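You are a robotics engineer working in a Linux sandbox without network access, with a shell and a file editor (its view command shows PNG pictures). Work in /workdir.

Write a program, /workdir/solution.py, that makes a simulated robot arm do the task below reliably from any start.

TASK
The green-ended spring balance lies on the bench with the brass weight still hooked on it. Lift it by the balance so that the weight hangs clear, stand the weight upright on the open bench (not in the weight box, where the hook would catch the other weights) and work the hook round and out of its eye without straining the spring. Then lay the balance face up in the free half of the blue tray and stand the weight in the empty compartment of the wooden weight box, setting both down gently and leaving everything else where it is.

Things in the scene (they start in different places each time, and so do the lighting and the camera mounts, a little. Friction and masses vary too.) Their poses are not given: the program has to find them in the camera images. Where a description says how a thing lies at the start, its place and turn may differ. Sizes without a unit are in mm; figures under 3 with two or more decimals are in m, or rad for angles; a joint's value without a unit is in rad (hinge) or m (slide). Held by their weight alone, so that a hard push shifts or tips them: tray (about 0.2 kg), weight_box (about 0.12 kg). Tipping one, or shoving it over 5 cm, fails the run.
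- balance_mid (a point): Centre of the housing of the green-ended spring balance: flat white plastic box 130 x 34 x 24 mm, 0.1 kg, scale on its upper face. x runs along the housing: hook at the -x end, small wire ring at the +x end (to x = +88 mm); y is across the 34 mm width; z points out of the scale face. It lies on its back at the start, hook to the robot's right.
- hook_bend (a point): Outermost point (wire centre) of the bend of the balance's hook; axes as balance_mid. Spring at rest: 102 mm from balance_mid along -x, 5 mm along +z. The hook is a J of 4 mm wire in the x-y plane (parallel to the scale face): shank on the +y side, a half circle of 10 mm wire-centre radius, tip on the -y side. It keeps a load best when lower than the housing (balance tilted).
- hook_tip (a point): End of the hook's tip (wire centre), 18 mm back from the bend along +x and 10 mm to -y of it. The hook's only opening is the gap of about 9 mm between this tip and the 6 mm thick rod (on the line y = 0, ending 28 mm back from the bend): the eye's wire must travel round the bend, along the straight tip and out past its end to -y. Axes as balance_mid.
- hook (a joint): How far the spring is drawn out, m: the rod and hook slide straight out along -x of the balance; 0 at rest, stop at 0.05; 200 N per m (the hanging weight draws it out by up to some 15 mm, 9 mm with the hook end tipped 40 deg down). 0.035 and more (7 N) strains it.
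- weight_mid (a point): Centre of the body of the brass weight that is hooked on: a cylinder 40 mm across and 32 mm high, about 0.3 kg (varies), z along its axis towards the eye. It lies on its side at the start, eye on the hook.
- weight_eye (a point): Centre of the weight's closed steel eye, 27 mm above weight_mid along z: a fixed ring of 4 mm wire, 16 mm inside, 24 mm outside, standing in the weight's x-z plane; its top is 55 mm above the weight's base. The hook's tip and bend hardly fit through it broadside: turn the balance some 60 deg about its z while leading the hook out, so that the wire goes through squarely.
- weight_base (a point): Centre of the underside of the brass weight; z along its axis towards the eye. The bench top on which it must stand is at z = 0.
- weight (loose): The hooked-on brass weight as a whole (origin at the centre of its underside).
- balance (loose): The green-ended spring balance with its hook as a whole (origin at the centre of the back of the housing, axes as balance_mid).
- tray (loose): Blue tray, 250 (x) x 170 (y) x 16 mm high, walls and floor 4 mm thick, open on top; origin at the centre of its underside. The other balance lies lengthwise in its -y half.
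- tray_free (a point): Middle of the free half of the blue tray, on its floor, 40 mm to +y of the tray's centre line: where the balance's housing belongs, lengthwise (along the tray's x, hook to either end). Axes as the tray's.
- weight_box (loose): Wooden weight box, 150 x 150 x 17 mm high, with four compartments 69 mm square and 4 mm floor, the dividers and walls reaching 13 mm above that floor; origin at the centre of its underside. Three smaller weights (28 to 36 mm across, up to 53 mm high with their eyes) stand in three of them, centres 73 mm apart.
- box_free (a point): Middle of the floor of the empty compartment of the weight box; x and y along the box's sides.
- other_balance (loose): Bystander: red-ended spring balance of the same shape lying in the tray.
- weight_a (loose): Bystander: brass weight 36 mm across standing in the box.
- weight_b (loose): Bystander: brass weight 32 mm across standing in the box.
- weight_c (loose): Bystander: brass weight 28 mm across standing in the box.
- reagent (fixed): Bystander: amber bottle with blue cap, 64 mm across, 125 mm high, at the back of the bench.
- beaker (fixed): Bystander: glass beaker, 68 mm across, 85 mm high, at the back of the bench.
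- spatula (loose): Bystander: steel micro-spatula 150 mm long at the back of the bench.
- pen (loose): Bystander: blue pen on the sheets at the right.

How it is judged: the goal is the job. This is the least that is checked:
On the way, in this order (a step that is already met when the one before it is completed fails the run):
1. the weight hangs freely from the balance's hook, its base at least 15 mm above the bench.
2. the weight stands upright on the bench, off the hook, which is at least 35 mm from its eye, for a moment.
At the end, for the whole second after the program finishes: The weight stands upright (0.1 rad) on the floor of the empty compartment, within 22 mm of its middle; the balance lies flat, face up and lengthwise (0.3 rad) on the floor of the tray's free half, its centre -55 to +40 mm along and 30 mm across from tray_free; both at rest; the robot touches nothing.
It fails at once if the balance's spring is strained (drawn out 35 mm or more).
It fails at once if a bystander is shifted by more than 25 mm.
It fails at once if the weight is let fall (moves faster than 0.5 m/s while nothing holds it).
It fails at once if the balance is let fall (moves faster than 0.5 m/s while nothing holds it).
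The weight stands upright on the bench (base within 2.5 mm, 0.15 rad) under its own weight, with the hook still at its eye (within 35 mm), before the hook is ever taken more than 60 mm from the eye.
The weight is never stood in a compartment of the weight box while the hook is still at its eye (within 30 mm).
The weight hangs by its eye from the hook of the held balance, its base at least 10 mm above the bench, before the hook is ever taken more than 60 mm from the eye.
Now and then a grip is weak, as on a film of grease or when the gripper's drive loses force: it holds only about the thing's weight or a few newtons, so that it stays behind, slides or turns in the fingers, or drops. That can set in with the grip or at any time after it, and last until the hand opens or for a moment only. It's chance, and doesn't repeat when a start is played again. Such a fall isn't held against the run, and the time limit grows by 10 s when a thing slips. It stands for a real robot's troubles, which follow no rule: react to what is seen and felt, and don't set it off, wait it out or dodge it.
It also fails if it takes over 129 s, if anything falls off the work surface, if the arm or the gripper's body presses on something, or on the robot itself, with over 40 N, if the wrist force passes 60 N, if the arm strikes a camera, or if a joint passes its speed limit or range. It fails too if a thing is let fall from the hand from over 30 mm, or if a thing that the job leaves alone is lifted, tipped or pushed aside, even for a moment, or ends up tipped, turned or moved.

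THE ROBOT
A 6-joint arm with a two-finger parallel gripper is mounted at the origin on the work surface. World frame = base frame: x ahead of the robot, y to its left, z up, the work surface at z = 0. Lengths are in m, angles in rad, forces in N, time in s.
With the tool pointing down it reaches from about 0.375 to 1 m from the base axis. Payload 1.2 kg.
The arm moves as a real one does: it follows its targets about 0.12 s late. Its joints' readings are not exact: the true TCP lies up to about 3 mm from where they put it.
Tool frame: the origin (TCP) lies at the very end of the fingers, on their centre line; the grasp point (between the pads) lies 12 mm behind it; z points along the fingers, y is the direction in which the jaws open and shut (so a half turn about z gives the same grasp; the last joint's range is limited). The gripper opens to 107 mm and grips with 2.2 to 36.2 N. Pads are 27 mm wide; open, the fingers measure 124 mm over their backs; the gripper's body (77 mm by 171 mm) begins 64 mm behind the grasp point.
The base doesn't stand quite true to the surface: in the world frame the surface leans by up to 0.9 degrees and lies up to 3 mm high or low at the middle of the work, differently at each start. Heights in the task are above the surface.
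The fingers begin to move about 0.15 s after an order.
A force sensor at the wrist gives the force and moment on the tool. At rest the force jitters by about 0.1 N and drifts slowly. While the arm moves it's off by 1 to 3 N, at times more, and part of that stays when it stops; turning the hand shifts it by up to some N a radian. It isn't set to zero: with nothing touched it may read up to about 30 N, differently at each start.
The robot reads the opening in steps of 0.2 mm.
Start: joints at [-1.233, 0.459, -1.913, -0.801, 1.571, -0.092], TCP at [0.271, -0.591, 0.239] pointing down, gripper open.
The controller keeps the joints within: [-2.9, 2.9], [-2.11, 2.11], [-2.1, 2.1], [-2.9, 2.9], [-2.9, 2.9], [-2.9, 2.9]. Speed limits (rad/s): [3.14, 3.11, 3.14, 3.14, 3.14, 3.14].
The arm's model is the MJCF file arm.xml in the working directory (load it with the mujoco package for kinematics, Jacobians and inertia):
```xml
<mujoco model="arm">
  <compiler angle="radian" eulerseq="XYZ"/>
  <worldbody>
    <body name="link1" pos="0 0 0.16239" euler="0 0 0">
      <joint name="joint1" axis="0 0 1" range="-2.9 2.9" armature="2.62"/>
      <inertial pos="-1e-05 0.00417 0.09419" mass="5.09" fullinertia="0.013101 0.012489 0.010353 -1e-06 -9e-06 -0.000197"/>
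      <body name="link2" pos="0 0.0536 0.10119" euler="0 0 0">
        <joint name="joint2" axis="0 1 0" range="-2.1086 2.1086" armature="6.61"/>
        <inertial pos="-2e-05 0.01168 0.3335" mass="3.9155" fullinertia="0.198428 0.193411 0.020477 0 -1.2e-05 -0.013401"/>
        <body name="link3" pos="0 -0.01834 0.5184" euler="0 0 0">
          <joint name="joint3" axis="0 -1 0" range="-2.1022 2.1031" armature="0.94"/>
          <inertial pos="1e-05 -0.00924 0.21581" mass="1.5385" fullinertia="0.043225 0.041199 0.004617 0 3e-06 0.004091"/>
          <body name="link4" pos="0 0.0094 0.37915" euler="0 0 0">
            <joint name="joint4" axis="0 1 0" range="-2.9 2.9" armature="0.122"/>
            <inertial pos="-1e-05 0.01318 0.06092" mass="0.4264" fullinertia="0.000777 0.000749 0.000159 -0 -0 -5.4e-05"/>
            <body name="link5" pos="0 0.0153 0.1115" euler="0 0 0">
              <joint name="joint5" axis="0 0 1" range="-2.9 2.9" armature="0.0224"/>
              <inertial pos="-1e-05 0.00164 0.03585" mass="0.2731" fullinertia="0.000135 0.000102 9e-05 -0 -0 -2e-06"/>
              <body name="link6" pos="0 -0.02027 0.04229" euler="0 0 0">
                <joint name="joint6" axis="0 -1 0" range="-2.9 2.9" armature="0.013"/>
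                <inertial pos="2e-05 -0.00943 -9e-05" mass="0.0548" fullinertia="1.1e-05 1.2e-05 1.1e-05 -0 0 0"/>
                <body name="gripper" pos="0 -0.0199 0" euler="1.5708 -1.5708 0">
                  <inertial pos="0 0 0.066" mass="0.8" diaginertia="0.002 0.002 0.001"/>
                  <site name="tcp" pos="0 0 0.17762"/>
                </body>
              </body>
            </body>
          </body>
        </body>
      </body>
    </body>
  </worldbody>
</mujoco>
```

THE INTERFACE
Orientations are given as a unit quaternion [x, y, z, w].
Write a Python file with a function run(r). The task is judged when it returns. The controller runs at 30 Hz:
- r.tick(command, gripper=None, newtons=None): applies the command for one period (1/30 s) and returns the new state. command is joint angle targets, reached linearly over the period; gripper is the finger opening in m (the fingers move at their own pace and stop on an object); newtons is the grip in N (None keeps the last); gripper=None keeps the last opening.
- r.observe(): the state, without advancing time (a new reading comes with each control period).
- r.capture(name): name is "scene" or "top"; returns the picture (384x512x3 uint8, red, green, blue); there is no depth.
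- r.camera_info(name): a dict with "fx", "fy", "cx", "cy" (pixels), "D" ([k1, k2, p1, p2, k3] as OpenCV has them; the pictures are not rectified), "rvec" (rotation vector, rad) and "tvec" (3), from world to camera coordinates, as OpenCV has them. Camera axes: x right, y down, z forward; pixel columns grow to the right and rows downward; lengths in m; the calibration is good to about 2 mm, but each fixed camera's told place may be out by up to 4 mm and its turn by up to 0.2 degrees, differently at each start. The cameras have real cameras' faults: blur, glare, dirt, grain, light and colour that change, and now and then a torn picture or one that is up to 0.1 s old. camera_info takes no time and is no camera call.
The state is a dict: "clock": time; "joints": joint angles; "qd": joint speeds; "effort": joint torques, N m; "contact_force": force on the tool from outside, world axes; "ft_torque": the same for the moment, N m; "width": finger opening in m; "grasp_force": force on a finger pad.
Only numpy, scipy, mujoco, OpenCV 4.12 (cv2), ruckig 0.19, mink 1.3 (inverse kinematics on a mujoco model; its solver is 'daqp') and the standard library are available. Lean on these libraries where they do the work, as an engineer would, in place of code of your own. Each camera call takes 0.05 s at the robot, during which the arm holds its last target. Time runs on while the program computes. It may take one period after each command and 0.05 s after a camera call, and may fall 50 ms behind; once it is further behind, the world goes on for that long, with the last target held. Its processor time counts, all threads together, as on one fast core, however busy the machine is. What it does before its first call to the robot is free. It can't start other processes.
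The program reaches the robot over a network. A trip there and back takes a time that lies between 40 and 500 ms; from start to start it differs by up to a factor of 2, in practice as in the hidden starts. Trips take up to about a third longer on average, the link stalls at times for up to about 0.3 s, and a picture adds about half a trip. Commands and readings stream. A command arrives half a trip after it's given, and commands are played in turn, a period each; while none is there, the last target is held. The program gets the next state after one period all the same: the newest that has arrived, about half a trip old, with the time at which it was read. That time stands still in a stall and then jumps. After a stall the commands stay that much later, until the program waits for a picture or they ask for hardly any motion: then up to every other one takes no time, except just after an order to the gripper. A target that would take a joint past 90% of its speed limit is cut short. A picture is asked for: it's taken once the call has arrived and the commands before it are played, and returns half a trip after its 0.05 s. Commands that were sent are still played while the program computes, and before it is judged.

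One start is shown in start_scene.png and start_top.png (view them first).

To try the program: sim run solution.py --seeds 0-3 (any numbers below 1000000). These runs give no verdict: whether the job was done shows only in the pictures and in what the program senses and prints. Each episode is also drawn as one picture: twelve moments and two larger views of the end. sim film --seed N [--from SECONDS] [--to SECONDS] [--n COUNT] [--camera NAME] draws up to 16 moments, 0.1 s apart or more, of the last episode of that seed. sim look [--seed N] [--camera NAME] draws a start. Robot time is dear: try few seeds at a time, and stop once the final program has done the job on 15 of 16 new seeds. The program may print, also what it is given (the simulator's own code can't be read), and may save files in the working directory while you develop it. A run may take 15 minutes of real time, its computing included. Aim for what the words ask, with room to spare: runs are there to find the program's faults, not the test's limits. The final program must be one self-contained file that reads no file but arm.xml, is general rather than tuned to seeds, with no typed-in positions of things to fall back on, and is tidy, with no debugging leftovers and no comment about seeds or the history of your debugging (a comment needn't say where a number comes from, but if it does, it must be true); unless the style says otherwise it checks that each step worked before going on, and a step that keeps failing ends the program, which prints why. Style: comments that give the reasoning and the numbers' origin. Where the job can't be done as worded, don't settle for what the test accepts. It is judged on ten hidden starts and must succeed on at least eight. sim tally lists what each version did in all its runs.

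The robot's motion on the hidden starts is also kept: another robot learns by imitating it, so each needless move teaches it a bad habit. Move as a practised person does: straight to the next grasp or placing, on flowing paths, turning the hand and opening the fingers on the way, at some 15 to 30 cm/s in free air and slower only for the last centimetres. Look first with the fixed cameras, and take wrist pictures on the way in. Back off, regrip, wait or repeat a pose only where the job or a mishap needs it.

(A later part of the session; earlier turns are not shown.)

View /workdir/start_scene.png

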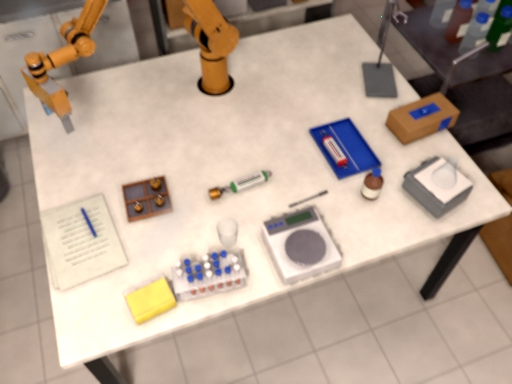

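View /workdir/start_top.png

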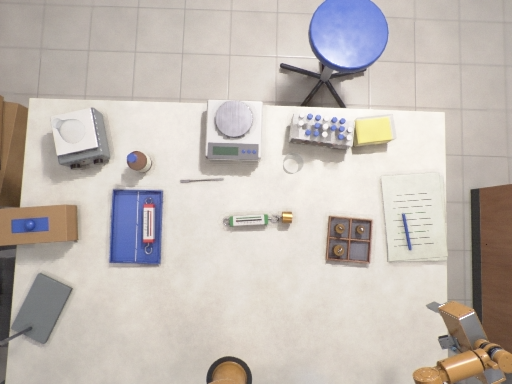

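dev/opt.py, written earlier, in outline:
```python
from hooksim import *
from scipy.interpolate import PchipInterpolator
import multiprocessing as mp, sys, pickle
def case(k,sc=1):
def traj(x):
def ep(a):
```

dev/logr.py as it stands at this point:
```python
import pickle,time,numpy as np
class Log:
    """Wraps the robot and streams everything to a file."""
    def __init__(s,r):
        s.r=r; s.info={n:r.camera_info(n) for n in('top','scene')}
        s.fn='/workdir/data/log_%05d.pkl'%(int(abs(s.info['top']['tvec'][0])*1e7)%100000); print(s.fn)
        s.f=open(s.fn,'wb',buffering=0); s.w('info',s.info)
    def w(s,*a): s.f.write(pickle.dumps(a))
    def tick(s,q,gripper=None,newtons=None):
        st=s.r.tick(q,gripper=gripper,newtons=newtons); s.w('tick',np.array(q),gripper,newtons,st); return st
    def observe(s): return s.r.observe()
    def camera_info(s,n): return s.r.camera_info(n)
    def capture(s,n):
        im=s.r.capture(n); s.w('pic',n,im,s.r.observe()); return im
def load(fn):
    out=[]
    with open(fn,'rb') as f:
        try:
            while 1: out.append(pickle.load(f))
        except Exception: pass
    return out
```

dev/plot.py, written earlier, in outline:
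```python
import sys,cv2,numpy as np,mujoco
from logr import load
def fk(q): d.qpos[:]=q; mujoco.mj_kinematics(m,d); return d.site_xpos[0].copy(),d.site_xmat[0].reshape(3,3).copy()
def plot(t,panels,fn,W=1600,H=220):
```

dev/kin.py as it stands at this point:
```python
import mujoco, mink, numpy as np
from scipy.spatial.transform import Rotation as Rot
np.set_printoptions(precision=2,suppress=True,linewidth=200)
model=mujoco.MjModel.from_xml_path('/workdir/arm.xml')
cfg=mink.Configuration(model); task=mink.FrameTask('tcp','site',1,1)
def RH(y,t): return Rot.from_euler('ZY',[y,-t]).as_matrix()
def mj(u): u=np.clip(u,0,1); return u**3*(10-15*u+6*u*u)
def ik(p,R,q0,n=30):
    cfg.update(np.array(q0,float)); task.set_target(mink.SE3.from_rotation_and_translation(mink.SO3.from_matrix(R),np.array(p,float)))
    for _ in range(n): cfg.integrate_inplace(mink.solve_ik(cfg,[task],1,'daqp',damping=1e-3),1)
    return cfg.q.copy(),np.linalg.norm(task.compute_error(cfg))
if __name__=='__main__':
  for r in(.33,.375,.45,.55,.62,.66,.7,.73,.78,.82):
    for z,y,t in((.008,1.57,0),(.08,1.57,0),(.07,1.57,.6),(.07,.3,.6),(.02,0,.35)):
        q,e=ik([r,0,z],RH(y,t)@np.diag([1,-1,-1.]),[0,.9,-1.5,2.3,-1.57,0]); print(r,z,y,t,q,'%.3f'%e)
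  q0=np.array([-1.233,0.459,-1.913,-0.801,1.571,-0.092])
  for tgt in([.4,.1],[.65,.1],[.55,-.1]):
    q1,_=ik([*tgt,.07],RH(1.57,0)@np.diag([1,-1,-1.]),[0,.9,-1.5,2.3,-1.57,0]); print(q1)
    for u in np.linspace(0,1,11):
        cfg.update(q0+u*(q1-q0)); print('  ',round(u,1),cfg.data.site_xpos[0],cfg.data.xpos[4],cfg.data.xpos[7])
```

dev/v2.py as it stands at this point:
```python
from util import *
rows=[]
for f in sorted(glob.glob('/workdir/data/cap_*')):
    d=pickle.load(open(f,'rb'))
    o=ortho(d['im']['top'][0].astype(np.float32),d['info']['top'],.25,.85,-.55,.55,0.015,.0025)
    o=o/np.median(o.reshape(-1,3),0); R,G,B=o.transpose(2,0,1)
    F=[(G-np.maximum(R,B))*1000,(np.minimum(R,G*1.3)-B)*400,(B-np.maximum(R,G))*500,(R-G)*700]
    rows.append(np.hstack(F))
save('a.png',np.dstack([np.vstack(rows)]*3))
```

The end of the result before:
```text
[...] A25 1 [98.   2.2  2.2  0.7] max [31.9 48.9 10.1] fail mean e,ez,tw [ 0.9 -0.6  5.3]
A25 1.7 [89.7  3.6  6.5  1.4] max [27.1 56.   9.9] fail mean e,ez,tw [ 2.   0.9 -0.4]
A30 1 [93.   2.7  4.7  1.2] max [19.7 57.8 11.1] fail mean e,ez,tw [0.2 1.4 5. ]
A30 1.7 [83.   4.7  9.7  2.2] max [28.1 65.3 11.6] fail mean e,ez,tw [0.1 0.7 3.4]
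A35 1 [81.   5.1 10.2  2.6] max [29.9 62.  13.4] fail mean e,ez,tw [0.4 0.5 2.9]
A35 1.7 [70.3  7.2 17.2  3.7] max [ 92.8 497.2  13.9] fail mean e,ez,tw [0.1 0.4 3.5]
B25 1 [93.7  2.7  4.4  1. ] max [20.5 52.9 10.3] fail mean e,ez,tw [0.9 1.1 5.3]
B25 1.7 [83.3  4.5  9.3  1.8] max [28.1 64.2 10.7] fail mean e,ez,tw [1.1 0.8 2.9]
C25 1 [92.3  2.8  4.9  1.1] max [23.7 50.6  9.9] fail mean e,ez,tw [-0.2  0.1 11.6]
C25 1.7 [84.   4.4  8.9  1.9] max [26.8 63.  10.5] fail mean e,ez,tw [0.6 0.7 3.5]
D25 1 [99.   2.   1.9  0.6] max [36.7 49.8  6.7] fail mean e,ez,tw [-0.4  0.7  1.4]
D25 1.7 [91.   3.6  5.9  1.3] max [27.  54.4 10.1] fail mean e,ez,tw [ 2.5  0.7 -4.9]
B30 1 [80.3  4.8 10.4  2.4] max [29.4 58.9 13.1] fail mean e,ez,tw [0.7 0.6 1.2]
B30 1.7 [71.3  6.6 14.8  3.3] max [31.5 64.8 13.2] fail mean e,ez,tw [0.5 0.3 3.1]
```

```bash
cd /workdir/dev; cat > opt2.py <<'E'
from opt import *
def mk(v):
    th,p1,p2=v[:3]; W=v[3:].reshape(4,3)
    return np.r_[30,W[0],p1,(30+2*th)/3,W[1],p2,th,W[2],p2,th,W[3],p2,th]
if __name__=='__main__':
  with mp.Pool(4) as pool:
    mu=np.array([18,48,66,5,-7,-2,17,-13,-4,24,-20,-4,25,-31,-1.]); Cv=np.diag(np.array([3,6,6]+[2,2,1]*4,float)**2); rng=np.random.default_rng(0); N=32;K=64
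    for g in range(30):
        X=np.vstack([mu,rng.multivariate_normal(mu,Cv,N-1)])
        R=pool.map(ep,[(mk(x),g*1000+k,1.8) for x in X for k in range(K)],16); R=np.array(R,float).reshape(N,K,-1); c=np.array([cost(r) for r in R])
        E=X[np.argsort(c)[:9]]; D=E-mu; Cv=.9*Cv+.1*D.T@D/9; mu=mu+.7*D.mean(0)
        if g%3==2: print(g,c[0].round(1),np.median(c).round(1),R[0,:,:4].mean(0)*[100,1,1,1],mu,flush=True)
    for sc in(1,1.7,2.5):
        R=np.array(pool.map(ep,[(mk(mu.round()),90000+k,sc) for k in range(400)],10),float); print(sc,R[:,:4].mean(0)*[100,1,1,1],R[:,1:4].max(0)); print(R[R[:,0]==0][:12])
E
OMP_NUM_THREADS=1 python opt2.py
```

```text
2 10.8 11.0 [93.8  5.3  3.7  0.9] [ 19.3  47.6  64.9   5.3  -6.1  -1.7  16.6 -13.1  -4.6  24.6 -20.7  -5.   25.1 -30.5  -1.7]
5 8.3 9.6 [95.3  3.3  4.9  1. ] [ 21.2  46.5  61.    5.9  -7.4  -1.9  16.1 -12.   -4.8  24.9 -21.6  -5.3  25.8 -30.1  -1.7]
8 6.3 8.3 [96.9  3.1  3.5  0.9] [ 22.2  51.   58.7   5.2  -8.3  -1.5  16.7 -12.   -4.9  24.9 -22.2  -5.7  24.8 -31.3  -2.1]
11 4.8 5.2 [98.4  3.5  2.9  0.8] [ 21.9  54.9  58.    6.1  -8.7  -1.9  16.  -12.5  -4.8  23.7 -21.8  -5.6  24.6 -31.8  -2.7]
14 2.7 5.9 [100.    2.4   3.3   0.9] [ 22.7  58.4  56.9   6.7  -8.7  -1.7  16.2 -12.2  -5.1  24.1 -21.2  -6.2  24.2 -31.7  -2.4]
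17 8.5 9.1 [95.3  3.7  4.5  1. ] [ 21.4  59.5  52.6   8.   -8.9  -1.9  15.6 -13.   -5.4  23.9 -20.8  -5.8  23.8 -31.7  -2.7]
20 5.2 5.4 [98.4  4.1  3.3  0.8] [ 21.8  63.5  50.1   7.   -9.8  -1.5  16.1 -12.7  -5.2  24.2 -21.1  -6.   24.4 -32.   -2.2]
23 5.1 6.5 [98.4  3.5  3.9  0.9] [ 21.6  65.7  52.    6.9  -9.9  -1.6  15.7 -13.3  -4.7  24.4 -21.9  -6.2  25.5 -32.5  -2.4]
26 5.4 7.1 [100.    6.4   4.6   0.8] [ 21.9  62.5  56.5   6.4 -10.2  -1.4  15.7 -13.   -4.3  24.2 -21.3  -6.7  26.2 -33.1  -2.5]
29 4.0 4.8 [100.    4.1   4.1   1. ] [ 22.3  64.6  56.7   7.2 -10.3  -1.3  15.9 -12.9  -4.2  23.8 -21.4  -6.6  26.4 -32.4  -1.9]
1 [99.5  2.2  2.7  0.7] [34.1 61.6  9.7]
[[  0.    9.6  42.1   8.   -1.1   0.9   1.1   0.6   0.8]
 [  0.   34.1  61.6   9.7   1.5   0.2 -45.    0.8   0.4]]
1.7 [98.8  3.7  4.4  0.9] [32.4 63.8 10.1]
[[  0.   30.5  55.1   8.4   7.8  -0.4 -45.    0.4   0.9]
 [  0.    5.4  53.1   5.3  -8.9   2.4  37.8   0.3   0.3]
 [  0.    6.8  38.2   5.8  -1.1   1.7 -16.5   0.5   0.7]
 [  0.   32.2  50.1   8.    8.8  -1.3 -44.1   0.5   0.4]
 [  0.   32.4  63.8  10.1   2.6   0.4 -45.    0.8   0.4]]
2.5 [96.   6.   6.8  1.2] [93.1 66.7 10.5]
[[  0.    5.7  41.9   6.8  -9.   -6.   45.    0.9   0.8]
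 [  0.   11.   49.4   8.6  -3.5  -6.  -43.6   0.7   0.4]
 [  0.   21.7  37.9   9.    9.   -1.5 -16.    0.9   0.3]
 [  0.   29.5  56.8   8.5  -0.1   6.  -11.    0.5   0.8]
 [  0.   25.4  56.    9.7   9.   -0.6 -45.    0.4   0.9]
 [  0.   36.   31.6   7.5  -8.3   2.7  45.    0.7   0.9]
 [  0.   93.1  34.2   0.6  -1.4  -3.1  45.    0.9   0.7]
 [  0.   21.6  30.7  10.5   9.   -4.4 -26.4   0.6   0.6]
 [  0.   15.6  54.5   6.7  -9.    3.5  45.    0.3   0.3]
 [  0.   41.6  66.7   9.6  -5.3   6.  -45.    0.8   0.4]
 [  0.    9.8  30.1   6.1   9.   -5.6 -45.    0.6   0.7]
 [  0.    9.5  41.5   7.4   6.2   6.   -3.9   0.7   0.5]]
```

```bash
cd /workdir; cat > solution.py <<'E'
"""Unhook a brass weight from a spring balance and put both away.

The top camera finds the things to a few millimetres. It cannot resolve the hook in the eye
(3.4 mm a pixel, and the hand is in the way), so that part goes by feel: a hanging weight
centres itself under the hook, the wrist force tells where it lands, and from there the hook
is led out along a path that forgives the remaining error.

A pose is [x, y, z, yaw, tilt]: a point fixed to the hand, and axes like the balance's
(x along the housing, y across the jaws). Positive tilt lowers the -x end, the hook's.
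Units are m, rad, N and s.
"""
import os
from collections import deque

import cv2
import mink
import mujoco
import numpy as np
import ruckig
from scipy.interpolate import PchipInterpolator
from scipy.spatial.transform import Rotation

cv2.setNumThreads(1)
MODEL = mujoco.MjModel.from_xml_path(
    "arm.xml" if os.path.exists("arm.xml") else "/workdir/arm.xml")
PERIOD = 1 / 30
UP = np.array([0, 0, 1.0, 0, 0])

# Sizes from the task description.
BEND_X = -0.102           # hook's bend along the balance, from the housing's centre
HOOK_Z = 0.017            # hook above the balance's back: half of 24 mm, plus 5 mm
CAP_X = 0.059             # centres of the coloured end caps (12 mm long in the pictures)
BALANCE_WIDTH = 0.034
WEIGHT_WIDTH = 0.040
EYE_Z = 0.043             # centre of the eye above the weight's base
EYE_PLAY = 0.006          # a 4 mm wire can move this far from the centre of the 16 mm eye
WEIGHT_LOAD = 2.9         # 0.3 kg
SPRING = 200.0
FLOOR = 0.004             # of both tray and box
CELL_OFFSET = 0.0365      # compartment centres from the box's centre
TRAY_HALF = (0.125, 0.085)
BOX_HALF = (0.075, 0.075)

# The bench may be 3 mm high and the TCP 3 mm low, so the fingertips stay 8 mm above it.
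TIP_CLEARANCE = 0.008
# Gripping 40 mm towards the hook cuts the hanging weight's twist on the pads by half and
# still leaves the eye room to pass the fingers. Given as the TCP seen from the bend.
BALANCE_GRIP = np.array([-0.040 - BEND_X, 0, TIP_CLEARANCE - HOOK_Z])
# The TCP seen from the weight's base: the fingertips stay above the box's 13 mm dividers.
WEIGHT_GRIP = np.array([0, 0, 0.018])
FIRM = 36.0
# For setting down: a few times what the thing needs, so that the pads slide rather than
# press when the link's delay lets the hand run on past the touch.
LIGHT = 9.0

HANG_TILT = np.radians(30)    # keeps the eye seated in the bend
CARRY_Z = 0.088               # the bend's height: the weight hangs 35 mm clear, and the
                              # level housing passes 16 mm over the standing weight's eye

# Limits of speed, acceleration and jerk.
FREE = (0.30, 0.7, 4.0)
NEAR = (0.12, 0.4, 3.0)
# Each acceleration ramp lasts 0.42 s, the measured period of the weight's swing on the hook,
# and so leaves no swing behind.
HANGING = (0.15, 0.25, 0.6)
HOIST = (0.06, 0.12, 0.3)

# Leading the hook out. The balance turns about 60 deg clockwise, so that the straight tip
# lies squarely in the eye, backs the tip out, and lets the eye's wire leave through the gap.
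# The bend sinks meanwhile, which keeps the tip of the tilted hook at the eye's widest part.
# The numbers come from optimising this path in a MuJoCo model of hook and eye, with errors of
# up to 9 mm in the grip and 45 deg in the eye's twist.
# Columns: time; eye centre from the bend, level, along and across the balance (mm); bend above
# the eye centre (mm); turn and tilt (deg).
UNHOOK = np.array([
    [1.2, 6, -9, -2.0, 57, 25],
    [1.9, 16, -13, -4.5, 60, 22],
    [2.6, 24, -21, -6.0, 60, 22],
    [3.2, 25, -32, -2.0, 60, 22],
    [4.2, 20, -50, 1000 * (CARRY_Z - EYE_Z), 60, 22],
])
TRIES = 4


class Failure(Exception):
    """The job cannot go on."""


class Mishap(Exception):
    """A step went wrong, but may be tried again after a fresh look."""


def heading(yaw):
    return np.array([np.cos(yaw), np.sin(yaw)])


def rot2(yaw):
    return np.column_stack([heading(yaw), heading(yaw + np.pi / 2)])


def axes(pose):
    return Rotation.from_euler("ZY", [pose[3], -pose[4]]).as_matrix()


def nearest_turn(angle, near, period):
    """The angle's equivalent, modulo period, that is closest to near."""
    return near + (angle - near + period / 2) % period - period / 2


def at_height(pose, z):
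    return np.r_[pose[:2], z, pose[3:]]


# ---------------------------------------------------------------------------------- seeing

BENCH = (0.26, 0.80, -0.54, 0.54)   # x and y range searched: what the hand can reach in front
CELL = 0.002                        # of the plan views, finer than either camera's pixels


def rect(x, y, half_x, half_y):
    return (abs(x) < half_x) & (abs(y) < half_y)


class Shape:
    """How a thing looks from above in one colour; paint(x, y) draws it in its own frame."""

    def __init__(self, name, colour, height, radius, symmetry, least_match, paint):
        self.name, self.colour, self.height = name, colour, height
        self.radius, self.least_match = radius, least_match
        n = round(radius / CELL)
        fine = (np.arange(4 * (2 * n + 1)) - (4 * n + 1.5)) * CELL / 4
        drawn = paint(*np.meshgrid(fine, fine, indexing="ij")).astype(np.float32)
        drawn = cv2.resize(drawn, None, fx=0.25, fy=0.25, interpolation=cv2.INTER_AREA)
        self.image = cv2.GaussianBlur(drawn, (0, 0), 1.2)
        self.round = symmetry == 0
        yaws = [0.0] if self.round else np.arange(0, symmetry, np.radians(6))
        self.coarse = [(yaw, self.turned(yaw)[::2, ::2].copy()) for yaw in yaws]

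    def turned(self, yaw):
        n = len(self.image) // 2
        turn = cv2.getRotationMatrix2D((n, n), np.degrees(yaw), 1)
        return cv2.warpAffine(self.image, turn, self.image.shape)


def paint_caps(x, y):
    return rect(abs(x) - CAP_X, y, 0.006, BALANCE_WIDTH / 2)


def paint_box(x, y):
    """Walls and three weights; the empty compartment is the one at +x, +y."""
    u, v = abs(x) - CELL_OFFSET, abs(y) - CELL_OFFSET
    walls = rect(x, y, *BOX_HALF) & ~rect(u, v, 0.0345, 0.0345)
    return walls + 0.6 * ((np.hypot(u, v) < 0.016) & ((x < 0) | (y < 0)))


BALANCE = Shape("balance", "green", 0.022, 0.076, np.pi, 0.6, paint_caps)
OTHER_BALANCE = Shape("other balance", "red", 0.026, 0.076, np.pi, 0.6, paint_caps)
TRAY = Shape("tray", "blue", 0.012, 0.160, np.pi, 0.7, lambda x, y: rect(x, y, *TRAY_HALF))
BOX = Shape("weight box", "wood", 0.017, 0.112, 2 * np.pi, 0.55, paint_box)
WEIGHT = Shape("weight", "brass", 0.028, 0.032, 0, 0.6,
               lambda x, y: np.hypot(x, y) < WEIGHT_WIDTH / 2)


def around(xy, reach):
    return xy[0] - reach, xy[0] + reach, xy[1] - reach, xy[1] + reach


def camera_place(info):
    return -cv2.Rodrigues(np.asarray(info["rvec"], float))[0].T @ info["tvec"]


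class View:
    """One picture, split into the colours that mark the things."""

    def __init__(self, picture, info):
        self.info = info
        rgb = picture.astype(np.float32)
        # The bench is near white and fills most of the area: it sets the white balance.
        white = np.median(self.plan(rgb, BENCH, 0, 8 * CELL).reshape(-1, 3), axis=0)
        r, g, b = cv2.split(rgb / np.maximum(white, 1))
        colours = {"green": g - np.maximum(r, b), "blue": b - np.maximum(r, g), "red": r - g,
                   "wood": np.minimum(r - g, 0.25), "brass": np.minimum(r, 1.3 * g) - b}
        self.colours = {name: np.maximum(image, 0) for name, image in colours.items()}

    def project(self, points):
        i = self.info
        matrix = np.array([[i["fx"], 0, i["cx"]], [0, i["fy"], i["cy"]], [0, 0, 1]])
        pixels = cv2.projectPoints(points.reshape(-1, 3), i["rvec"], i["tvec"], matrix, i["D"])[0]
        return pixels.reshape(points.shape[:-1] + (2,)).astype(np.float32)

    def plan(self, image, area, height, cell):
        """Resample the picture on a level plane: rows along x, columns along y."""
        rows, cols = (round((hi - lo) / cell) + 1 for lo, hi in (area[:2], area[2:]))
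        # The projection is smooth, so every 8th cell is projected and the rest interpolated.
        x, y = np.meshgrid(area[0] + (8 * np.arange(rows // 8 + 3) - 4.5) * cell,
                           area[2] + (8 * np.arange(cols // 8 + 3) - 4.5) * cell, indexing="ij")
        pixels = self.project(np.dstack([x, y, np.full_like(x, height)]))
        pixels = cv2.resize(pixels, None, fx=8, fy=8)[8:8 + rows, 8:8 + cols]
        return cv2.remap(image, pixels[..., 0], pixels[..., 1], cv2.INTER_LINEAR,
                         borderMode=cv2.BORDER_REPLICATE)

    def find(self, shape, area=BENCH, avoid=None):
        """[x, y, yaw] of the shape's best match centred in the area, or None if it is poor.

        avoid(points) marks places that are not to be considered.
        """
        colour, pad = self.colours[shape.colour], shape.radius
        plan = self.plan(colour, np.add(area, [-pad, pad, -pad, pad]), shape.height, 2 * CELL)
        size = np.subtract(plan.shape, shape.coarse[0][1].shape) + 1
        places = np.dstack(np.indices(size)) * 2 * CELL + [area[0], area[2]]
        allowed = 1 if avoid is None else ~avoid(places)
        candidates = []
        for yaw, template in shape.coarse:
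            # Likeness alone would also accept a faint stain, so contrast counts as well.
            likeness = cv2.matchTemplate(plan, template, cv2.TM_CCOEFF_NORMED)
            contrast = cv2.matchTemplate(plan, template, cv2.TM_CCOEFF)
            score = likeness * np.sqrt(np.maximum(contrast, 0)) * allowed
            candidates.append((score.max(), *places.reshape(-1, 2)[score.argmax()], yaw))
        _, x, y, yaw = max(candidates)

        margin = 10
        plan = self.plan(colour, around((x, y), pad + margin * CELL), shape.height, CELL)
        motion = cv2.MOTION_TRANSLATION if shape.round else cv2.MOTION_EUCLIDEAN
        try:
            match, warp = cv2.findTransformECC(
                shape.turned(yaw), plan, np.float32([[1, 0, margin], [0, 1, margin]]), motion,
                (cv2.TERM_CRITERIA_COUNT | cv2.TERM_CRITERIA_EPS, 30, 1e-4), None, 1)
        except cv2.error:
            return None
        print("   match", shape.name, round(match, 2))  # DEV
        if match < shape.least_match:
            return None
        n = len(shape.image) // 2
        dy, dx = (warp @ [n, n, 1] - n - margin) * CELL
        return np.array([x + dx, y + dy, yaw + np.arctan2(warp[0, 1], warp[0, 0])])

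    def colour_at(self, colour, points):
        pixels = self.project(points)[None]
        smooth = cv2.GaussianBlur(self.colours[colour], (0, 0), 1.0)
        return cv2.remap(smooth, pixels[..., 0], pixels[..., 1], cv2.INTER_LINEAR)[0]


def distance_from(thing, half, points):
    """Distance of points from the rectangular outline of a thing at [x, y, yaw]; 0 inside."""
    local = (points - thing[:2]) @ rot2(thing[2])
    return np.linalg.norm(np.maximum(abs(local) - half, 0), axis=-1)


# ---------------------------------------------------------------------------------- moving

def stroke(length, pace):
    """Jerk-limited progress from 0 to 1 over a length: (function of time, duration)."""
    limits = ruckig.InputParameter(1)
    limits.current_position, limits.target_position = [0.0], [length]
    limits.max_velocity, limits.max_acceleration, limits.max_jerk = ([v] for v in pace)
    profile = ruckig.Trajectory(1)
    ruckig.Ruckig(1).calculate(limits, profile)
    duration = profile.duration
    return lambda t: profile.at_time(np.clip(t, 0, duration))[0][0] / length, duration


class Path:
    """Straight strokes that overlap in time, so that the corners are rounded."""
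    TURN_ARM = 0.22     # turns are paced as the wrist's travel, this far from the fingertips

    def __init__(self, start):
        self.start, self.end = start.copy(), start.copy()
        self.strokes, self.duration = [], 0.0

    def to(self, target, pace, overlap=0.0):
        change = target - self.end
        length = max(np.linalg.norm(change[:3]), self.TURN_ARM * np.linalg.norm(change[3:]))
        if length > 1e-4:
            progress, duration = stroke(length, pace)
            begin = max(self.duration - min(overlap, 0.7 * duration), 0)
            self.strokes.append((begin, progress, change))
            self.end, self.duration = target.copy(), max(self.duration, begin + duration)
        return self

    def over(self, target, height):
        """Rise to a height and cross to above the target, turning on the way."""
        self.to(at_height(self.end, max(height, self.end[2])), FREE)
        return self.to(at_height(target, height), FREE, 0.3)

    def __call__(self, t):
        return self.start + sum(change * progress(t - begin)
                                for begin, progress, change in self.strokes)


class Arm:
    """Streams poses to the robot and watches its readings."""
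    # In the wrist posture of the start, the elbow's limit keeps the upright hand beyond 0.61 m.
    # With the wrist folded back (joint 4 positive, joint 5 negative) it covers 0.33 to 0.72 m.
    FOLDED = np.array([0, 0.9, -1.5, 2.3, -np.pi / 2, -0.8])
    # Of the two equal grasps, this one keeps joint 6 near the middle of its range.
    TOOL_AXES = np.diag([-1.0, 1.0, -1.0])

    def __init__(self, robot):
        self.robot = robot
        self.model = mink.Configuration(MODEL)
        self.tool_task = mink.FrameTask("tcp", "site", 1.0, 0.3)
        self.limits = [mink.ConfigurationLimit(MODEL, min_distance_from_limits=0.02)]
        self.state = robot.observe()
        self.q = np.array(self.state["joints"])
        self.offset = np.zeros(3)       # the TCP, seen from the point that poses refer to
        self.pose = self.measured()
        self.forces = deque([np.array(self.state["contact_force"])], maxlen=9)
        self.unloaded = self.force()
        self.held_width = None          # of the thing that should be between the fingers
        self.order = {}

    # Kinematics.

    def solve(self, pose, q, steps, offset=None, tasks=None):
        """Joints for a pose, starting from q, and the error that is left."""
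        tasks = tasks or [self.tool_task]
        frame = axes(pose)
        tcp = pose[:3] + frame @ (self.offset if offset is None else offset)
        tasks[0].set_target(mink.SE3.from_rotation_and_translation(
            mink.SO3.from_matrix(frame @ self.TOOL_AXES), tcp))
        self.model.update(q)
        for _ in range(steps):
            change = mink.solve_ik(self.model, tasks, 1.0, "daqp", 1e-5, limits=self.limits)
            self.model.integrate_inplace(change, 1.0)
        return self.model.q.copy(), np.linalg.norm(tasks[0].compute_error(self.model))

    def joints_for(self, pose, offset=None):
        """Folded-wrist joints for a pose, or None if it is out of comfortable reach."""
        azimuth = np.arctan2(pose[1], pose[0])
        seed = np.r_[azimuth, self.FOLDED[1:5], np.clip(azimuth - pose[3], -2.8, 2.8)]
        q, error = self.solve(pose, seed, 8, offset)
        inside = np.all(abs(q) < MODEL.jnt_range[:, 1] - [0.1, 0.1, 0.05, 0.1, 0.1, 0.1])
        return q if error < 1e-3 and inside else None

    def reaches(self, offset, *poses):
        return all(self.joints_for(pose, offset) is not None for pose in poses)

    def measured(self):
        """The pose at the time of the newest reading."""
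        self.model.update(np.array(self.state["joints"]))
        tcp = self.model.get_transform_frame_to_world("tcp", "site")
        frame = tcp.rotation().as_matrix() @ self.TOOL_AXES
        yaw = nearest_turn(np.arctan2(frame[1, 0], frame[0, 0]), np.pi / 4, 2 * np.pi)
        return np.r_[tcp.translation() - frame @ self.offset, yaw, np.arcsin(frame[2, 0])]

    def refer_to(self, offset):
        """Let poses refer to another point of the hand; nothing moves."""
        self.pose[:3] += axes(self.pose) @ (self.offset - offset)
        self.offset = offset

    def hides(self, pose, camera, points):
        """Whether the arm, at this pose, would stand between a camera and any of the points."""
        q = self.joints_for(pose)
        if q is None:
            return True
        self.model.update(q)
        data = self.model.data
        chain = np.vstack([data.xpos[2:], data.site_xpos])
        # Radii of upper arm, forearm, wrist links and hand, judged generously from pictures.
        radii = np.repeat([0.11, 0.08, 0.06, 0.05, 0.05, 0.09], 6)
        balls = np.linspace(chain[:-1], chain[1:], 6, axis=1).reshape(-1, 3) - camera
        rays = (points - camera) / np.linalg.norm(points - camera, axis=1, keepdims=True)
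        return bool(np.any(np.linalg.norm(np.cross(balls, rays[:, None]), axis=2) < radii))

    # Sensing.

    def force(self, samples=9):
        return np.median(list(self.forces)[-samples:], axis=0)

    def holding(self):
        return self.held_width is not None and abs(self.state["width"] - self.held_width) < 0.004

    def trouble(self):
        if self.held_width is not None and not self.holding():
            return "the thing has left the fingers"
        if np.linalg.norm(self.force(2) - self.unloaded) > 25:
            return "the hand has run into something"
        return None

    # Motion.

    def fingers(self, **order):
        """Give the gripper an order along with the next joint command."""
        self.order.update(order)

    def send(self, q):
        self.q = q
        self.state = self.robot.tick(q, **self.order)
        self.order = {}
        self.forces.append(np.array(self.state["contact_force"]))

    def step(self, pose):
        q, error = self.solve(pose, self.q, 2)
        if error > 0.03:
            raise Failure(f"the hand cannot reach {pose.round(3)}")
        self.pose = pose.copy()
        self.send(q)

    def wait(self, seconds):
        for _ in range(round(seconds / PERIOD)):
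            self.send(self.q)

    def follow(self, path, duration=None, until=None, guarded=True):
        """Play a path. True if until(t) ended it early; trouble brakes it and is raised."""
        for t in np.arange(1, np.ceil((duration or path.duration) / PERIOD) + 1) * PERIOD:
            self.step(path(t))
            trouble = guarded and self.trouble()
            if trouble:
                for later in np.cumsum(np.linspace(0.8, 0.2, 4)) * PERIOD:
                    self.step(path(t + later))
                raise Mishap(trouble)
            if until and until(t):
                return True
        return False

    def swing_in(self, target, hover):
        """Go from the start to a grasp, folding the wrist over on the way."""
        goal = self.joints_for(target)
        if goal is None:
            raise Failure("the balance is out of reach")
        tcp = target[:3] + axes(target) @ self.offset
        # The fingertips follow an arc about the base, which keeps the elbow off its limit.
        start, end = (np.array([np.hypot(*p[:2]), np.arctan2(p[1], p[0])])
                      for p in (self.pose, tcp))
        length = np.hypot(end[0] - start[0], (end[1] - start[1]) * (end[0] + start[0]) / 2)
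        across, duration = stroke(length, FREE)
        # Half way the hand lies level, its body up to 86 mm below the TCP: stay high till then.
        sink = Path(self.pose).to(at_height(self.pose, hover), (0.15, 0.4, 3.0))
        sink_from = duration - sink.duration - 0.1
        sink.to(at_height(self.pose, tcp[2]), NEAR, 0.35)
        tasks = [mink.FrameTask("tcp", "site", 1.0, 0.0),
                 mink.PostureTask(MODEL, [0, 0, 0, 1.0, 1.0, 1.0])]
        first = self.q.copy()
        for t in np.arange(PERIOD, sink_from + sink.duration + PERIOD, PERIOD):
            radius, azimuth = start + (end - start) * across(t)
            point = np.r_[radius * heading(azimuth), sink(t - sink_from)[2], target[3:]]
            tasks[1].set_target(first + (goal - first) * across(t))
            self.send(self.solve(point, self.q, 3, np.zeros(3), tasks)[0])
        self.pose = target.copy()

    def grasp(self, width):
        """Close on a thing of this width and confirm it."""
        self.fingers(gripper=0.0, newtons=FIRM)
        widths = deque(maxlen=3)
        for _ in range(round(2.0 / PERIOD)):
            self.send(self.q)
            widths.append(self.state["width"])
            if self.state["grasp_force"] < 0.5:
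                self.unloaded = self.force()
            elif len(widths) == 3 and np.ptp(widths) < 0.0005 and widths[-1] < width + 0.004:
                break
        self.held_width = width
        if not self.holding():
            raise Mishap(f"the fingers closed to {1000 * self.state['width']:.0f} mm")

    def release(self):
        """Open 8 mm a side, which fits beside the tray's wall and between the weights."""
        self.fingers(gripper=max(self.held_width or 0, self.state["width"]) + 0.016, newtons=FIRM)
        self.held_width = None
        self.wait(0.1)

    def feel_down(self, path, velocity, depth, rise, on_creep=None):
        """Follow a path that runs out into a creep, until the upward force grows by rise.

        Returns the pose at which that was felt, or None after creeping down by depth.
        """
        begin = max(path.duration - 0.3, 0)
        trail = deque(maxlen=15)
        zone = path.end[2] + 0.008

        def creeping(t):
            late = max(t - begin, 0)
            return path(t) + velocity * (late - 0.3 * (1 - np.exp(-late / 0.3)))

        def felt(t):
            if on_creep and begin <= t < begin + PERIOD:
                on_creep()
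            pose = self.measured()
            trail.append((pose, self.forces[-1][2]))
            if t < begin or pose[2] > zone:
                before.append(self.forces[-1][2])
                return False
            return min(force for _, force in list(trail)[-3:]) > np.median(before) + rise

        before = deque([self.force()[2]], maxlen=20)
        if self.follow(creeping, path.duration + depth / -velocity[2], felt):
            return trail[-3][0]
        return None

    def set_down(self, path, target):
        """Lower the held thing until it touches, near the target's height, and let go."""
        # A lean of 0.9 deg over 0.35 m and the TCP's error make the height uncertain by 7 mm.
        # At 7 mm/s the hand runs on by about 3 mm before the touch is reported.
        path.to(target + 0.007 * UP, NEAR, 0.35)
        touch = self.feel_down(path, -0.007 * UP, 0.020, 3.5, lambda: self.fingers(newtons=LIGHT))
        print("   touch", None if touch is None else round(1e3 * (touch[2] - target[2]), 1))  # DEV
        if touch is None:
            raise Mishap("nothing was felt under the thing")
        self.release()


# --------------------------------------------------------------------------------- the job

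class Job:
    def __init__(self, robot):
        self.robot = robot
        self.arm = Arm(robot)
        self.at_start = True
        self.survey()

    def say(self, text):
        print(f"{self.arm.state['clock']:5.1f} s: {text}")

    def view(self, camera="top"):
        return View(self.robot.capture(camera), self.robot.camera_info(camera))

    def locate(self, shape, view=None, **where):
        """Find a thing, in a second picture or with the other camera if need be."""
        for camera in ("top", "top", "scene"):
            found = (view or self.view(camera)).find(shape, **where)
            if found is not None:
                return found
            view = None
        raise Failure(f"the {shape.name} cannot be seen")

    def survey(self):
        view = self.view()
        self.balance = self.locate(BALANCE, view)
        self.balance[2] = nearest_turn(self.balance[2], np.pi / 2, np.pi)   # hook to the right
        self.weight = self.locate(WEIGHT, view, area=around(self.bend(), 0.05))[:2]
        self.box = self.locate(BOX, view)
        self.compartment = self.box[:2] + rot2(self.box[2]) @ [CELL_OFFSET, CELL_OFFSET]
        self.tray = self.locate(TRAY, view)
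        other = self.locate(OTHER_BALANCE, view, area=around(self.tray, 0.07))
        if (other[:2] - self.tray[:2]) @ heading(self.tray[2] + np.pi / 2) > 0:
            self.tray[2] += np.pi
        self.tray_free = self.tray[:2] + rot2(self.tray[2]) @ [0, 0.040]
        print("   bal", self.balance.round(3), "w", self.weight.round(3), "tray", self.tray_free.round(3), "box", self.compartment.round(3))  # DEV

    def bend(self):
        return self.balance[:2] + BEND_X * heading(self.balance[2])

    def stand_back(self, *places):
        """Rise and swing aside, no further than the top camera needs to see these places."""
        arm = self.arm
        arm.refer_to(np.zeros(3))
        camera = camera_place(self.robot.camera_info("top"))
        points = np.c_[np.array(places), np.zeros(len(places))]
        radius = np.clip(np.hypot(*arm.pose[:2]), 0.45, 0.58)
        azimuth = np.arctan2(arm.pose[1], arm.pose[0])
        swings = sorted(np.arange(-1.0, 1.01, 0.08), key=lambda a: abs(a - azimuth))
        poses = [np.r_[radius * heading(a), 0.13, arm.pose[3], 0] for a in swings]
        aside = next((p for p in poses if not arm.hides(p, camera, points)), poses[-1])
        path = Path(arm.pose).to(at_height(arm.pose, max(arm.pose[2], 0.09)), FREE)
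        arm.follow(path.to(aside, FREE, 0.3), guarded=False)
        arm.wait(0.1)

    def look_again(self):
        """After a mishap: where are the balance and the weight now?"""
        tcp = self.arm.pose[:3] + axes(self.arm.pose) @ self.arm.offset
        self.stand_back(*(tcp[:2] + 0.12 * heading(a) for a in np.arange(6) * np.pi / 3))
        view = self.view()
        yaw = self.balance[2]
        self.balance = self.locate(BALANCE, view)
        self.balance[2] = nearest_turn(self.balance[2], yaw, np.pi)
        self.locate_weight(view)

    def locate_weight(self, view, reach=0.2):
        def other_weights(points):
            return ((distance_from(self.box, BOX_HALF, points) == 0)
                    & (np.linalg.norm(points - self.compartment, axis=-1) > CELL_OFFSET))
        self.weight = self.locate(WEIGHT, view, area=around(self.weight, reach),
                                  avoid=other_weights)[:2]

    def take_balance(self):
        arm = self.arm
        floor = FLOOR if distance_from(self.tray, TRAY_HALF, self.balance[:2]) == 0 else 0
        grasp = np.r_[self.bend(), floor + HOOK_Z, self.balance[2], 0]
        if np.linalg.norm(self.weight - self.bend()) < 0.018:
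            # The hook lies in the standing weight's eye, which props that end up.
            grasp[2] = EYE_Z - EYE_PLAY
            grasp[4] = -(grasp[2] - HOOK_Z) / (0.065 - BEND_X)
        arm.fingers(gripper=BALANCE_WIDTH + (0.018 if floor else 0.030))
        if self.at_start:
            self.at_start, arm.offset = False, BALANCE_GRIP
            arm.swing_in(grasp, 0.075)
        else:
            arm.refer_to(BALANCE_GRIP)
            if not arm.reaches(BALANCE_GRIP, grasp):
                raise Failure("the balance is out of reach")
            arm.follow(Path(arm.pose).over(grasp, CARRY_Z).to(grasp, NEAR, 0.3))
        arm.grasp(BALANCE_WIDTH)

    def standing_place(self, yaw):
        """The nearest place with open bench for the weight and for the turning balance."""
        x, y = np.meshgrid(np.arange(0.40, 0.58, 0.01), np.arange(-0.25, 0.25, 0.01))
        places = np.c_[x.ravel(), y.ravel()]
        swept = [reach * heading(yaw - turn) for reach in (0, 0.06, 0.12, 0.19)
                 for turn in np.radians([0, 30, 60, 75])]
        points = places[:, None] + np.array(swept)
        room = np.minimum(distance_from(self.box, BOX_HALF, points),
                          distance_from(self.tray, TRAY_HALF, points))
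        # The back of the bench is taken up by glassware: keep within 0.68 m ahead.
        room = np.minimum(room, 0.68 + 0.06 - points[..., 0])
        lack = np.maximum(0.07 - room[:, 0], 0) * 2 + np.maximum(0.06 - room, 0).max(axis=1)
        cost = np.linalg.norm(places - self.arm.pose[:2], axis=1) + 5 * lack
        for place in places[np.argsort(cost)[:150]]:
            # 30 mm nearer the base allows for the hook's travel while it is led out.
            turned = np.r_[place - [0.03, 0], EYE_Z, yaw - np.radians(60), np.radians(25)]
            hanging = np.r_[place, CARRY_Z, yaw, HANG_TILT]
            if self.arm.reaches(BALANCE_GRIP, turned, hanging):
                return hanging
        raise Failure("there is no room on the bench to stand the weight")

    def hoist(self):
        """The path that lifts the weight off the bench, straight up so that it does not roll."""
        arm = self.arm
        tops = (np.r_[arm.pose[:2], CARRY_Z, arm.pose[3], tilt]
                for tilt in np.linspace(HANG_TILT, 0, 5))
        top = next((p for p in tops if arm.reaches(BALANCE_GRIP, p)), at_height(arm.pose, CARRY_Z))
        # The tilt leads, so the hook is already the lower end when it takes the load.
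        path = Path(arm.pose).to(np.r_[top[:2], max(arm.pose[2], 0.04), top[3:]], NEAR)
        return path.to(top, HOIST, 0.9)

    def stand_weight(self, path, place):
        """Lower the hanging weight onto the bench; returns the centre of its eye."""
        arm = self.arm
        stretch = WEIGHT_LOAD * np.sin(HANG_TILT) / SPRING * axes(place)[:, 0]
        landing = EYE_Z + EYE_PLAY + stretch[2]
        path.to(place, HANGING, 0.4)
        path.to(at_height(place, landing + 0.008), HOIST, 0.1)
        # The hook draws back into the housing as the load comes off, so the hand gives way
        # towards it. At 12 mm/s the link's delay carries the hook to the middle of the eye.
        velocity = 0.012 * np.r_[-0.5 * heading(place[3]), -1, 0, 0]
        touch = arm.feel_down(path, velocity, 0.030, WEIGHT_LOAD / 2)
        if touch is None:
            raise Mishap("the weight was not felt to land")
        eye = touch[:3] - stretch / 2 - [0, 0, EYE_PLAY]
        print("   eye", (1e3 * eye).round(1), "now", (1e3 * (arm.pose[:3] - eye)).round(1))  # DEV
        if abs(eye[2] - EYE_Z) > 0.010:
            raise Mishap("the balance has turned in the fingers")
        self.weight = eye[:2]
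        return eye

    def lead_hook_out(self, eye):
        """True if the hook has risen clear without the weight."""
        arm = self.arm
        poses = [arm.pose]
        for _, along, across, above, turn, tilt in UNHOOK:
            yaw = arm.pose[3] - np.radians(turn)
            poses.append(np.r_[eye[:2] - rot2(yaw) @ [along, across] / 1000,
                               eye[2] + above / 1000, yaw, np.radians(tilt)])
        # Repeating the end poses makes the shape-preserving spline start and end at rest.
        times = np.r_[-1, 0, UNHOOK[:, 0], UNHOOK[-1, 0] + 1]
        path = PchipInterpolator(times, [poses[0], *poses, poses[-1]])
        # Turning the hand shifts the force reading, so compare only after the turn.
        low = []
        arm.follow(path, UNHOOK[-1, 0], lambda t: low.append(arm.forces[-1][2]))
        view = self.view("scene")
        arm.wait(0.1)
        load = np.median(low[round(2.2 / PERIOD):round(3.2 / PERIOD)]) - arm.force(3)[2]
        print("   load after", round(load, 2), "abs", (arm.force(3) - arm.unloaded).round(1))  # DEV
        self.balance[2] = arm.pose[3]
        return load < WEIGHT_LOAD / 2

    def unhook(self):
        arm = self.arm
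        place = self.standing_place(arm.pose[3])
        path = self.hoist()
        for _ in range(TRIES):
            eye = self.stand_weight(path, place)
            if self.lead_hook_out(eye):
                return
            self.say("the weight is still on the hook")
            path = Path(arm.pose)
        raise Mishap("the hook does not come out")

    def lay_in_tray(self):
        arm = self.arm
        near = nearest_turn(self.tray[2], arm.pose[3], np.pi)
        for yaw in (near, near - np.pi, near + np.pi):
            # The hook sticks out 16 mm further than the ring: centre the whole length.
            bend = self.tray_free + (BEND_X + 0.008) * heading(yaw)
            target = np.r_[bend, FLOOR + HOOK_Z, yaw, 0]
            if abs(yaw - np.pi / 4) < np.pi and arm.reaches(BALANCE_GRIP, target):
                break
        else:
            raise Failure("the tray is out of reach")
        self.balance[2] = yaw
        arm.set_down(Path(arm.pose).over(target, CARRY_Z), target)
        self.balance[:2] = self.tray_free

    def put_in_box(self):
        arm = self.arm
        # The weight is round, so the hand is free to face away from the base. For a far
        # compartment it also leans about the jaws' axis, which lengthens its reach.
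        yaws = [np.arctan2(y, x) for x, y in (self.weight, self.compartment)]
        floor = FLOOR if distance_from(self.box, BOX_HALF, self.weight) == 0 else 0
        for lean in np.radians([0, 10, 20, 30, 40]):
            grip = axes([0, 0, 0, 0, lean]).T @ WEIGHT_GRIP
            grasp = np.r_[self.weight, floor, yaws[0], lean]
            target = np.r_[self.compartment, FLOOR, yaws[1], lean]
            if arm.reaches(grip, grasp, target, at_height(target, 0.075)):
                break
        else:
            raise Failure("the weight or its compartment is out of reach")
        arm.refer_to(grip)
        # The fingertips cross 20 mm above the eye, and open once they are clear of the tray.
        path = Path(arm.pose).over(grasp, 0.075 - WEIGHT_GRIP[2]).to(grasp, NEAR, 0.3)
        arm.follow(path, until=lambda t: 0.6 <= t < 0.6 + PERIOD
                   and arm.fingers(gripper=WEIGHT_WIDTH + (0.018 if floor else 0.030)))
        arm.grasp(WEIGHT_WIDTH)

        # Carry it low over the box's 17 mm wall, unless the way leads over another weight.
        way = np.linspace(self.weight, self.compartment, 60)
        others = self.box[:2] + CELL_OFFSET * np.array([[-1, 1], [1, -1], [-1, -1]]) @ rot2(self.box[2]).T
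        crosses = np.linalg.norm(way[:, None] - others, axis=2).min() < 0.065
        self.weight = (self.weight + self.compartment) / 2
        arm.set_down(Path(arm.pose).over(target, 0.075 if crosses else 0.040), target)
        self.weight = self.compartment

    def let_go(self):
        """After a mishap: if something is still in the fingers, put it down where it is."""
        arm = self.arm
        if arm.holding():
            arm.fingers(newtons=LIGHT)
            low = np.r_[arm.pose[:2], min(arm.pose[2], EYE_Z), arm.pose[3], 0]
            arm.feel_down(Path(arm.pose).to(low, NEAR), -0.012 * UP, low[2] - HOOK_Z, 3.5)
        arm.release()
        arm.wait(0.4)

    def balance_in_tray(self):
        along, across = (self.balance[:2] - self.tray_free) @ rot2(self.tray[2])
        skew = nearest_turn(self.balance[2] - self.tray[2], 0, np.pi)
        print("   in tray", round(along, 4), round(across, 4), round(skew, 3))  # DEV
        return abs(along) < 0.030 and abs(across) < 0.020 and abs(skew) < 0.2

    def weight_in_box(self):
        # Between the walls it can be at most 14.5 mm off along either side.
        print("   in box", ((self.weight - self.compartment) @ rot2(self.box[2])).round(4))  # DEV
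        return np.all(abs((self.weight - self.compartment) @ rot2(self.box[2])) < 0.017)

    def run(self):
        hooked = True
        for _ in range(TRIES):
            try:
                if hooked or not self.balance_in_tray():
                    self.take_balance()
                    if hooked:
                        self.unhook()
                        hooked = False
                        self.say("the weight stands on the bench, off the hook")
                    self.lay_in_tray()
                    # The fingers open while this picture is taken.
                    was = self.weight  # DEV
                    self.locate_weight(self.view(), 0.08)
                    print("   moved", (1e3 * (self.weight - was)).round(1))  # DEV
                if not self.weight_in_box():
                    self.put_in_box()
                    self.arm.wait(0.2)
                self.stand_back(self.compartment, *(self.tray_free + side * CAP_X * heading(self.tray[2]) for side in (-1, 1)))
                view = self.view()
                yaw = self.balance[2]
                self.balance = self.locate(BALANCE, view)
                self.balance[2] = nearest_turn(self.balance[2], yaw, np.pi)
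                self.locate_weight(view, 0.1)
                if self.balance_in_tray() and self.weight_in_box():
                    self.say("done: the balance is in the tray and the weight in the box")
                    return
                self.say("something is not in its place")
            except Mishap as mishap:
                self.say(str(mishap))
                self.let_go()
                self.look_again()
                hooked = hooked and np.linalg.norm(self.weight - self.bend()) < 0.05
        raise Failure(f"the job went wrong {TRIES} times")


def run(r):
    try:
        Job(r).run()
    except Failure as failure:
        print(f"stopped: {failure}")
E
cat > dev/wrap.py <<'E'
import sys; sys.path[:0]=['/workdir/dev','/workdir']
import solution
from logr import Log
def run(r): solution.run(Log(r))
E
cat > dev/fake.py <<'E'
# kinematic dry run on stored pictures: first move only
import sys; sys.path[:0]=['/workdir']
import solution as S, pickle, glob, numpy as np, time
from plot import fk
np.set_printoptions(precision=3,suppress=True,linewidth=200)
class R:
    def __init__(s,d): s.d=d; s.q=np.array([-1.233,0.459,-1.913,-0.801,1.571,-0.092]); s.Q=[]
    def observe(s): return dict(clock=len(s.Q)/30,joints=s.q,contact_force=np.zeros(3),width=.034,grasp_force=30)
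    def tick(s,q,**k): s.q=q; s.Q.append(q); return s.observe()
    def capture(s,n): return s.d['im'][n][0]
    def camera_info(s,n): return s.d['info'][n]
for f in sorted(glob.glob('/workdir/data/cap_*')):
    r=R(pickle.load(open(f,'rb'))); t=time.process_time(); j=S.Job(r); t1=time.process_time(); j.take_balance(); t2=time.process_time()
    Q=np.array(r.Q); P=np.array([fk(q)[0] for q in Q])
    print(len(Q)/30,'qd',abs(np.diff(Q,axis=0)).max(0)*30,'v',np.linalg.norm(np.diff(P,axis=0),axis=1).max()*30,'q3min',Q[:,2].min(),'err',(j.arm.measured()-j.arm.pose))
    pl=j.standing_place(j.arm.pose[3]); t3=time.process_time();print(j.arm.pose,pl,j.hoist().end,'cpu',t1-t,(t2-t1)/len(Q),t3-t2)
print(P[::6])
E
cd dev; python fake.py | grep -v match
```

```text
   bal [0.505 0.154 1.845] w [0.54  0.031] tray [0.459 0.392] box [ 0.397 -0.336]
3.966666666666667 qd [0.878 0.476 0.526 1.12  1.162 0.609] v 0.3260908360722793 q3min -1.912962566571685 err [-0. -0.  0.  0. -0.]
[0.532 0.056 0.017 1.845 0.   ] [0.51  0.    0.088 1.845 0.524] [0.532 0.056 0.088 1.845 0.524] cpu 0.24383140000000014 0.00033874890756302456 0.00360822999999999
   bal [ 0.6   -0.028  1.562] w [ 0.599 -0.156] tray [ 0.409 -0.256] box [0.592 0.308]
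3.4 qd [0.929 0.531 0.78  1.492 1.459 0.781] v 0.3335177320040676 q3min -1.912943792367536 err [-0.  0.  0.  0. -0.]
[ 0.599 -0.13   0.017  1.562  0.   ] [ 0.49  -0.12   0.088  1.562  0.524] [ 0.599 -0.13   0.088  1.562  0.524] cpu 0.24337131000000012 0.00031430343137254824 0.0033593700000000837
   bal [ 0.618 -0.024  1.283] w [ 0.581 -0.148] tray [ 0.446 -0.246] box [0.513 0.398]
3.433333333333333 qd [0.92  0.538 0.793 1.479 1.438 0.637] v 0.33369200423999257 q3min -1.9129437232651088 err [-0.  0. -0.  0.  0.]
[ 0.589 -0.122  0.017  1.283  0.   ] [ 0.49  -0.12   0.088  1.283  0.524] [ 0.589 -0.122  0.088  1.283  0.524] cpu 0.23972928000000016 0.0003180664077669893 0.003617960000000142
   bal [0.399 0.133 1.881] w [0.438 0.008] tray [0.539 0.334] box [ 0.518 -0.182]
3.8333333333333335 qd [0.938 0.447 0.435 1.092 1.229 0.667] v 0.34455667353616737 q3min -2.06429682182878 err [-0. -0.  0.  0. -0.]
[0.43  0.035 0.017 1.881 0.   ] [ 0.43  -0.03   0.088  1.881  0.524] [0.43  0.035 0.088 1.881 0.524] cpu 0.23477929000000008 0.0003065055652173892 0.003414999999999946
   bal [0.653 0.113 1.439] w [ 0.635 -0.017] tray [0.465 0.397] box [ 0.464 -0.205]
3.966666666666667 qd [0.824 0.558 0.797 1.231 1.155 0.487] v 0.33572812046357875 q3min -1.9129505062732342 err [-0. -0. -0.  0.  0.]
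[0.64  0.012 0.017 1.439 0.   ] [0.49  0.01  0.088 1.439 0.524] [0.64  0.012 0.088 1.439 0.524] cpu 0.2372038999999999 0.00031907117647058596 0.0034847500000001475
   bal [0.519 0.11  2.311] w [0.607 0.012] tray [ 0.569 -0.313] box [0.522 0.456]
3.8666666666666667 qd [0.882 0.488 0.582 1.187 1.209 0.84 ] v 0.3285042335773708 q3min -1.9129586767111924 err [-0. -0.  0.  0. -0.]
[0.588 0.035 0.017 2.311 0.   ] [0.57  0.05  0.088 2.311 0.524] [0.588 0.035 0.088 2.311 0.393] cpu 0.25464979900000007 0.00033154637931034426 0.007421139999999937
   bal [0.552 0.069 1.938] w [ 0.598 -0.052] tray [0.457 0.312] box [ 0.448 -0.34 ]
3.7 qd [0.897 0.498 0.637 1.277 1.286 0.776] v 0.33046219617629147 q3min -1.9129544464121968 err [-0. -0.  0.  0. -0.]
[ 0.588 -0.026  0.017  1.938  0.   ] [ 0.52  -0.07   0.088  1.938  0.524] [ 0.588 -0.026  0.088  1.938  0.524] cpu 0.2522933599999999 0.00032496378378378657 0.0034490199999996918
   bal [ 0.552 -0.073  1.592] w [ 0.556 -0.203] tray [ 0.452 -0.297] box [0.45  0.262]
3.2 qd [0.99  0.5   0.735 1.621 1.635 0.94 ] v 0.3340177824868621 q3min -1.9129423947310031 err [-0.  0.  0.  0. -0.]
[ 0.554 -0.175  0.017  1.592  0.   ] [ 0.49  -0.18   0.088  1.592  0.524] [ 0.554 -0.175  0.088  1.592  0.524] cpu 0.24713949000000035 0.00033658624999999737 0.0037067200000002742
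[[ 0.271 -0.591  0.238]
 [ 0.279 -0.586  0.238]
 [ 0.309 -0.565  0.238]
 [ 0.355 -0.527  0.238]
 [ 0.399 -0.483  0.238]
 [ 0.438 -0.436  0.234]
 [ 0.471 -0.385  0.215]
 [ 0.499 -0.333  0.186]
 [ 0.521 -0.278  0.156]
 [ 0.538 -0.223  0.126]
 [ 0.548 -0.167  0.096]
 [ 0.552 -0.128  0.076]
 [ 0.553 -0.114  0.058]
 [ 0.553 -0.113  0.034]
 [ 0.553 -0.113  0.014]
 [ 0.553 -0.113  0.008]]
```

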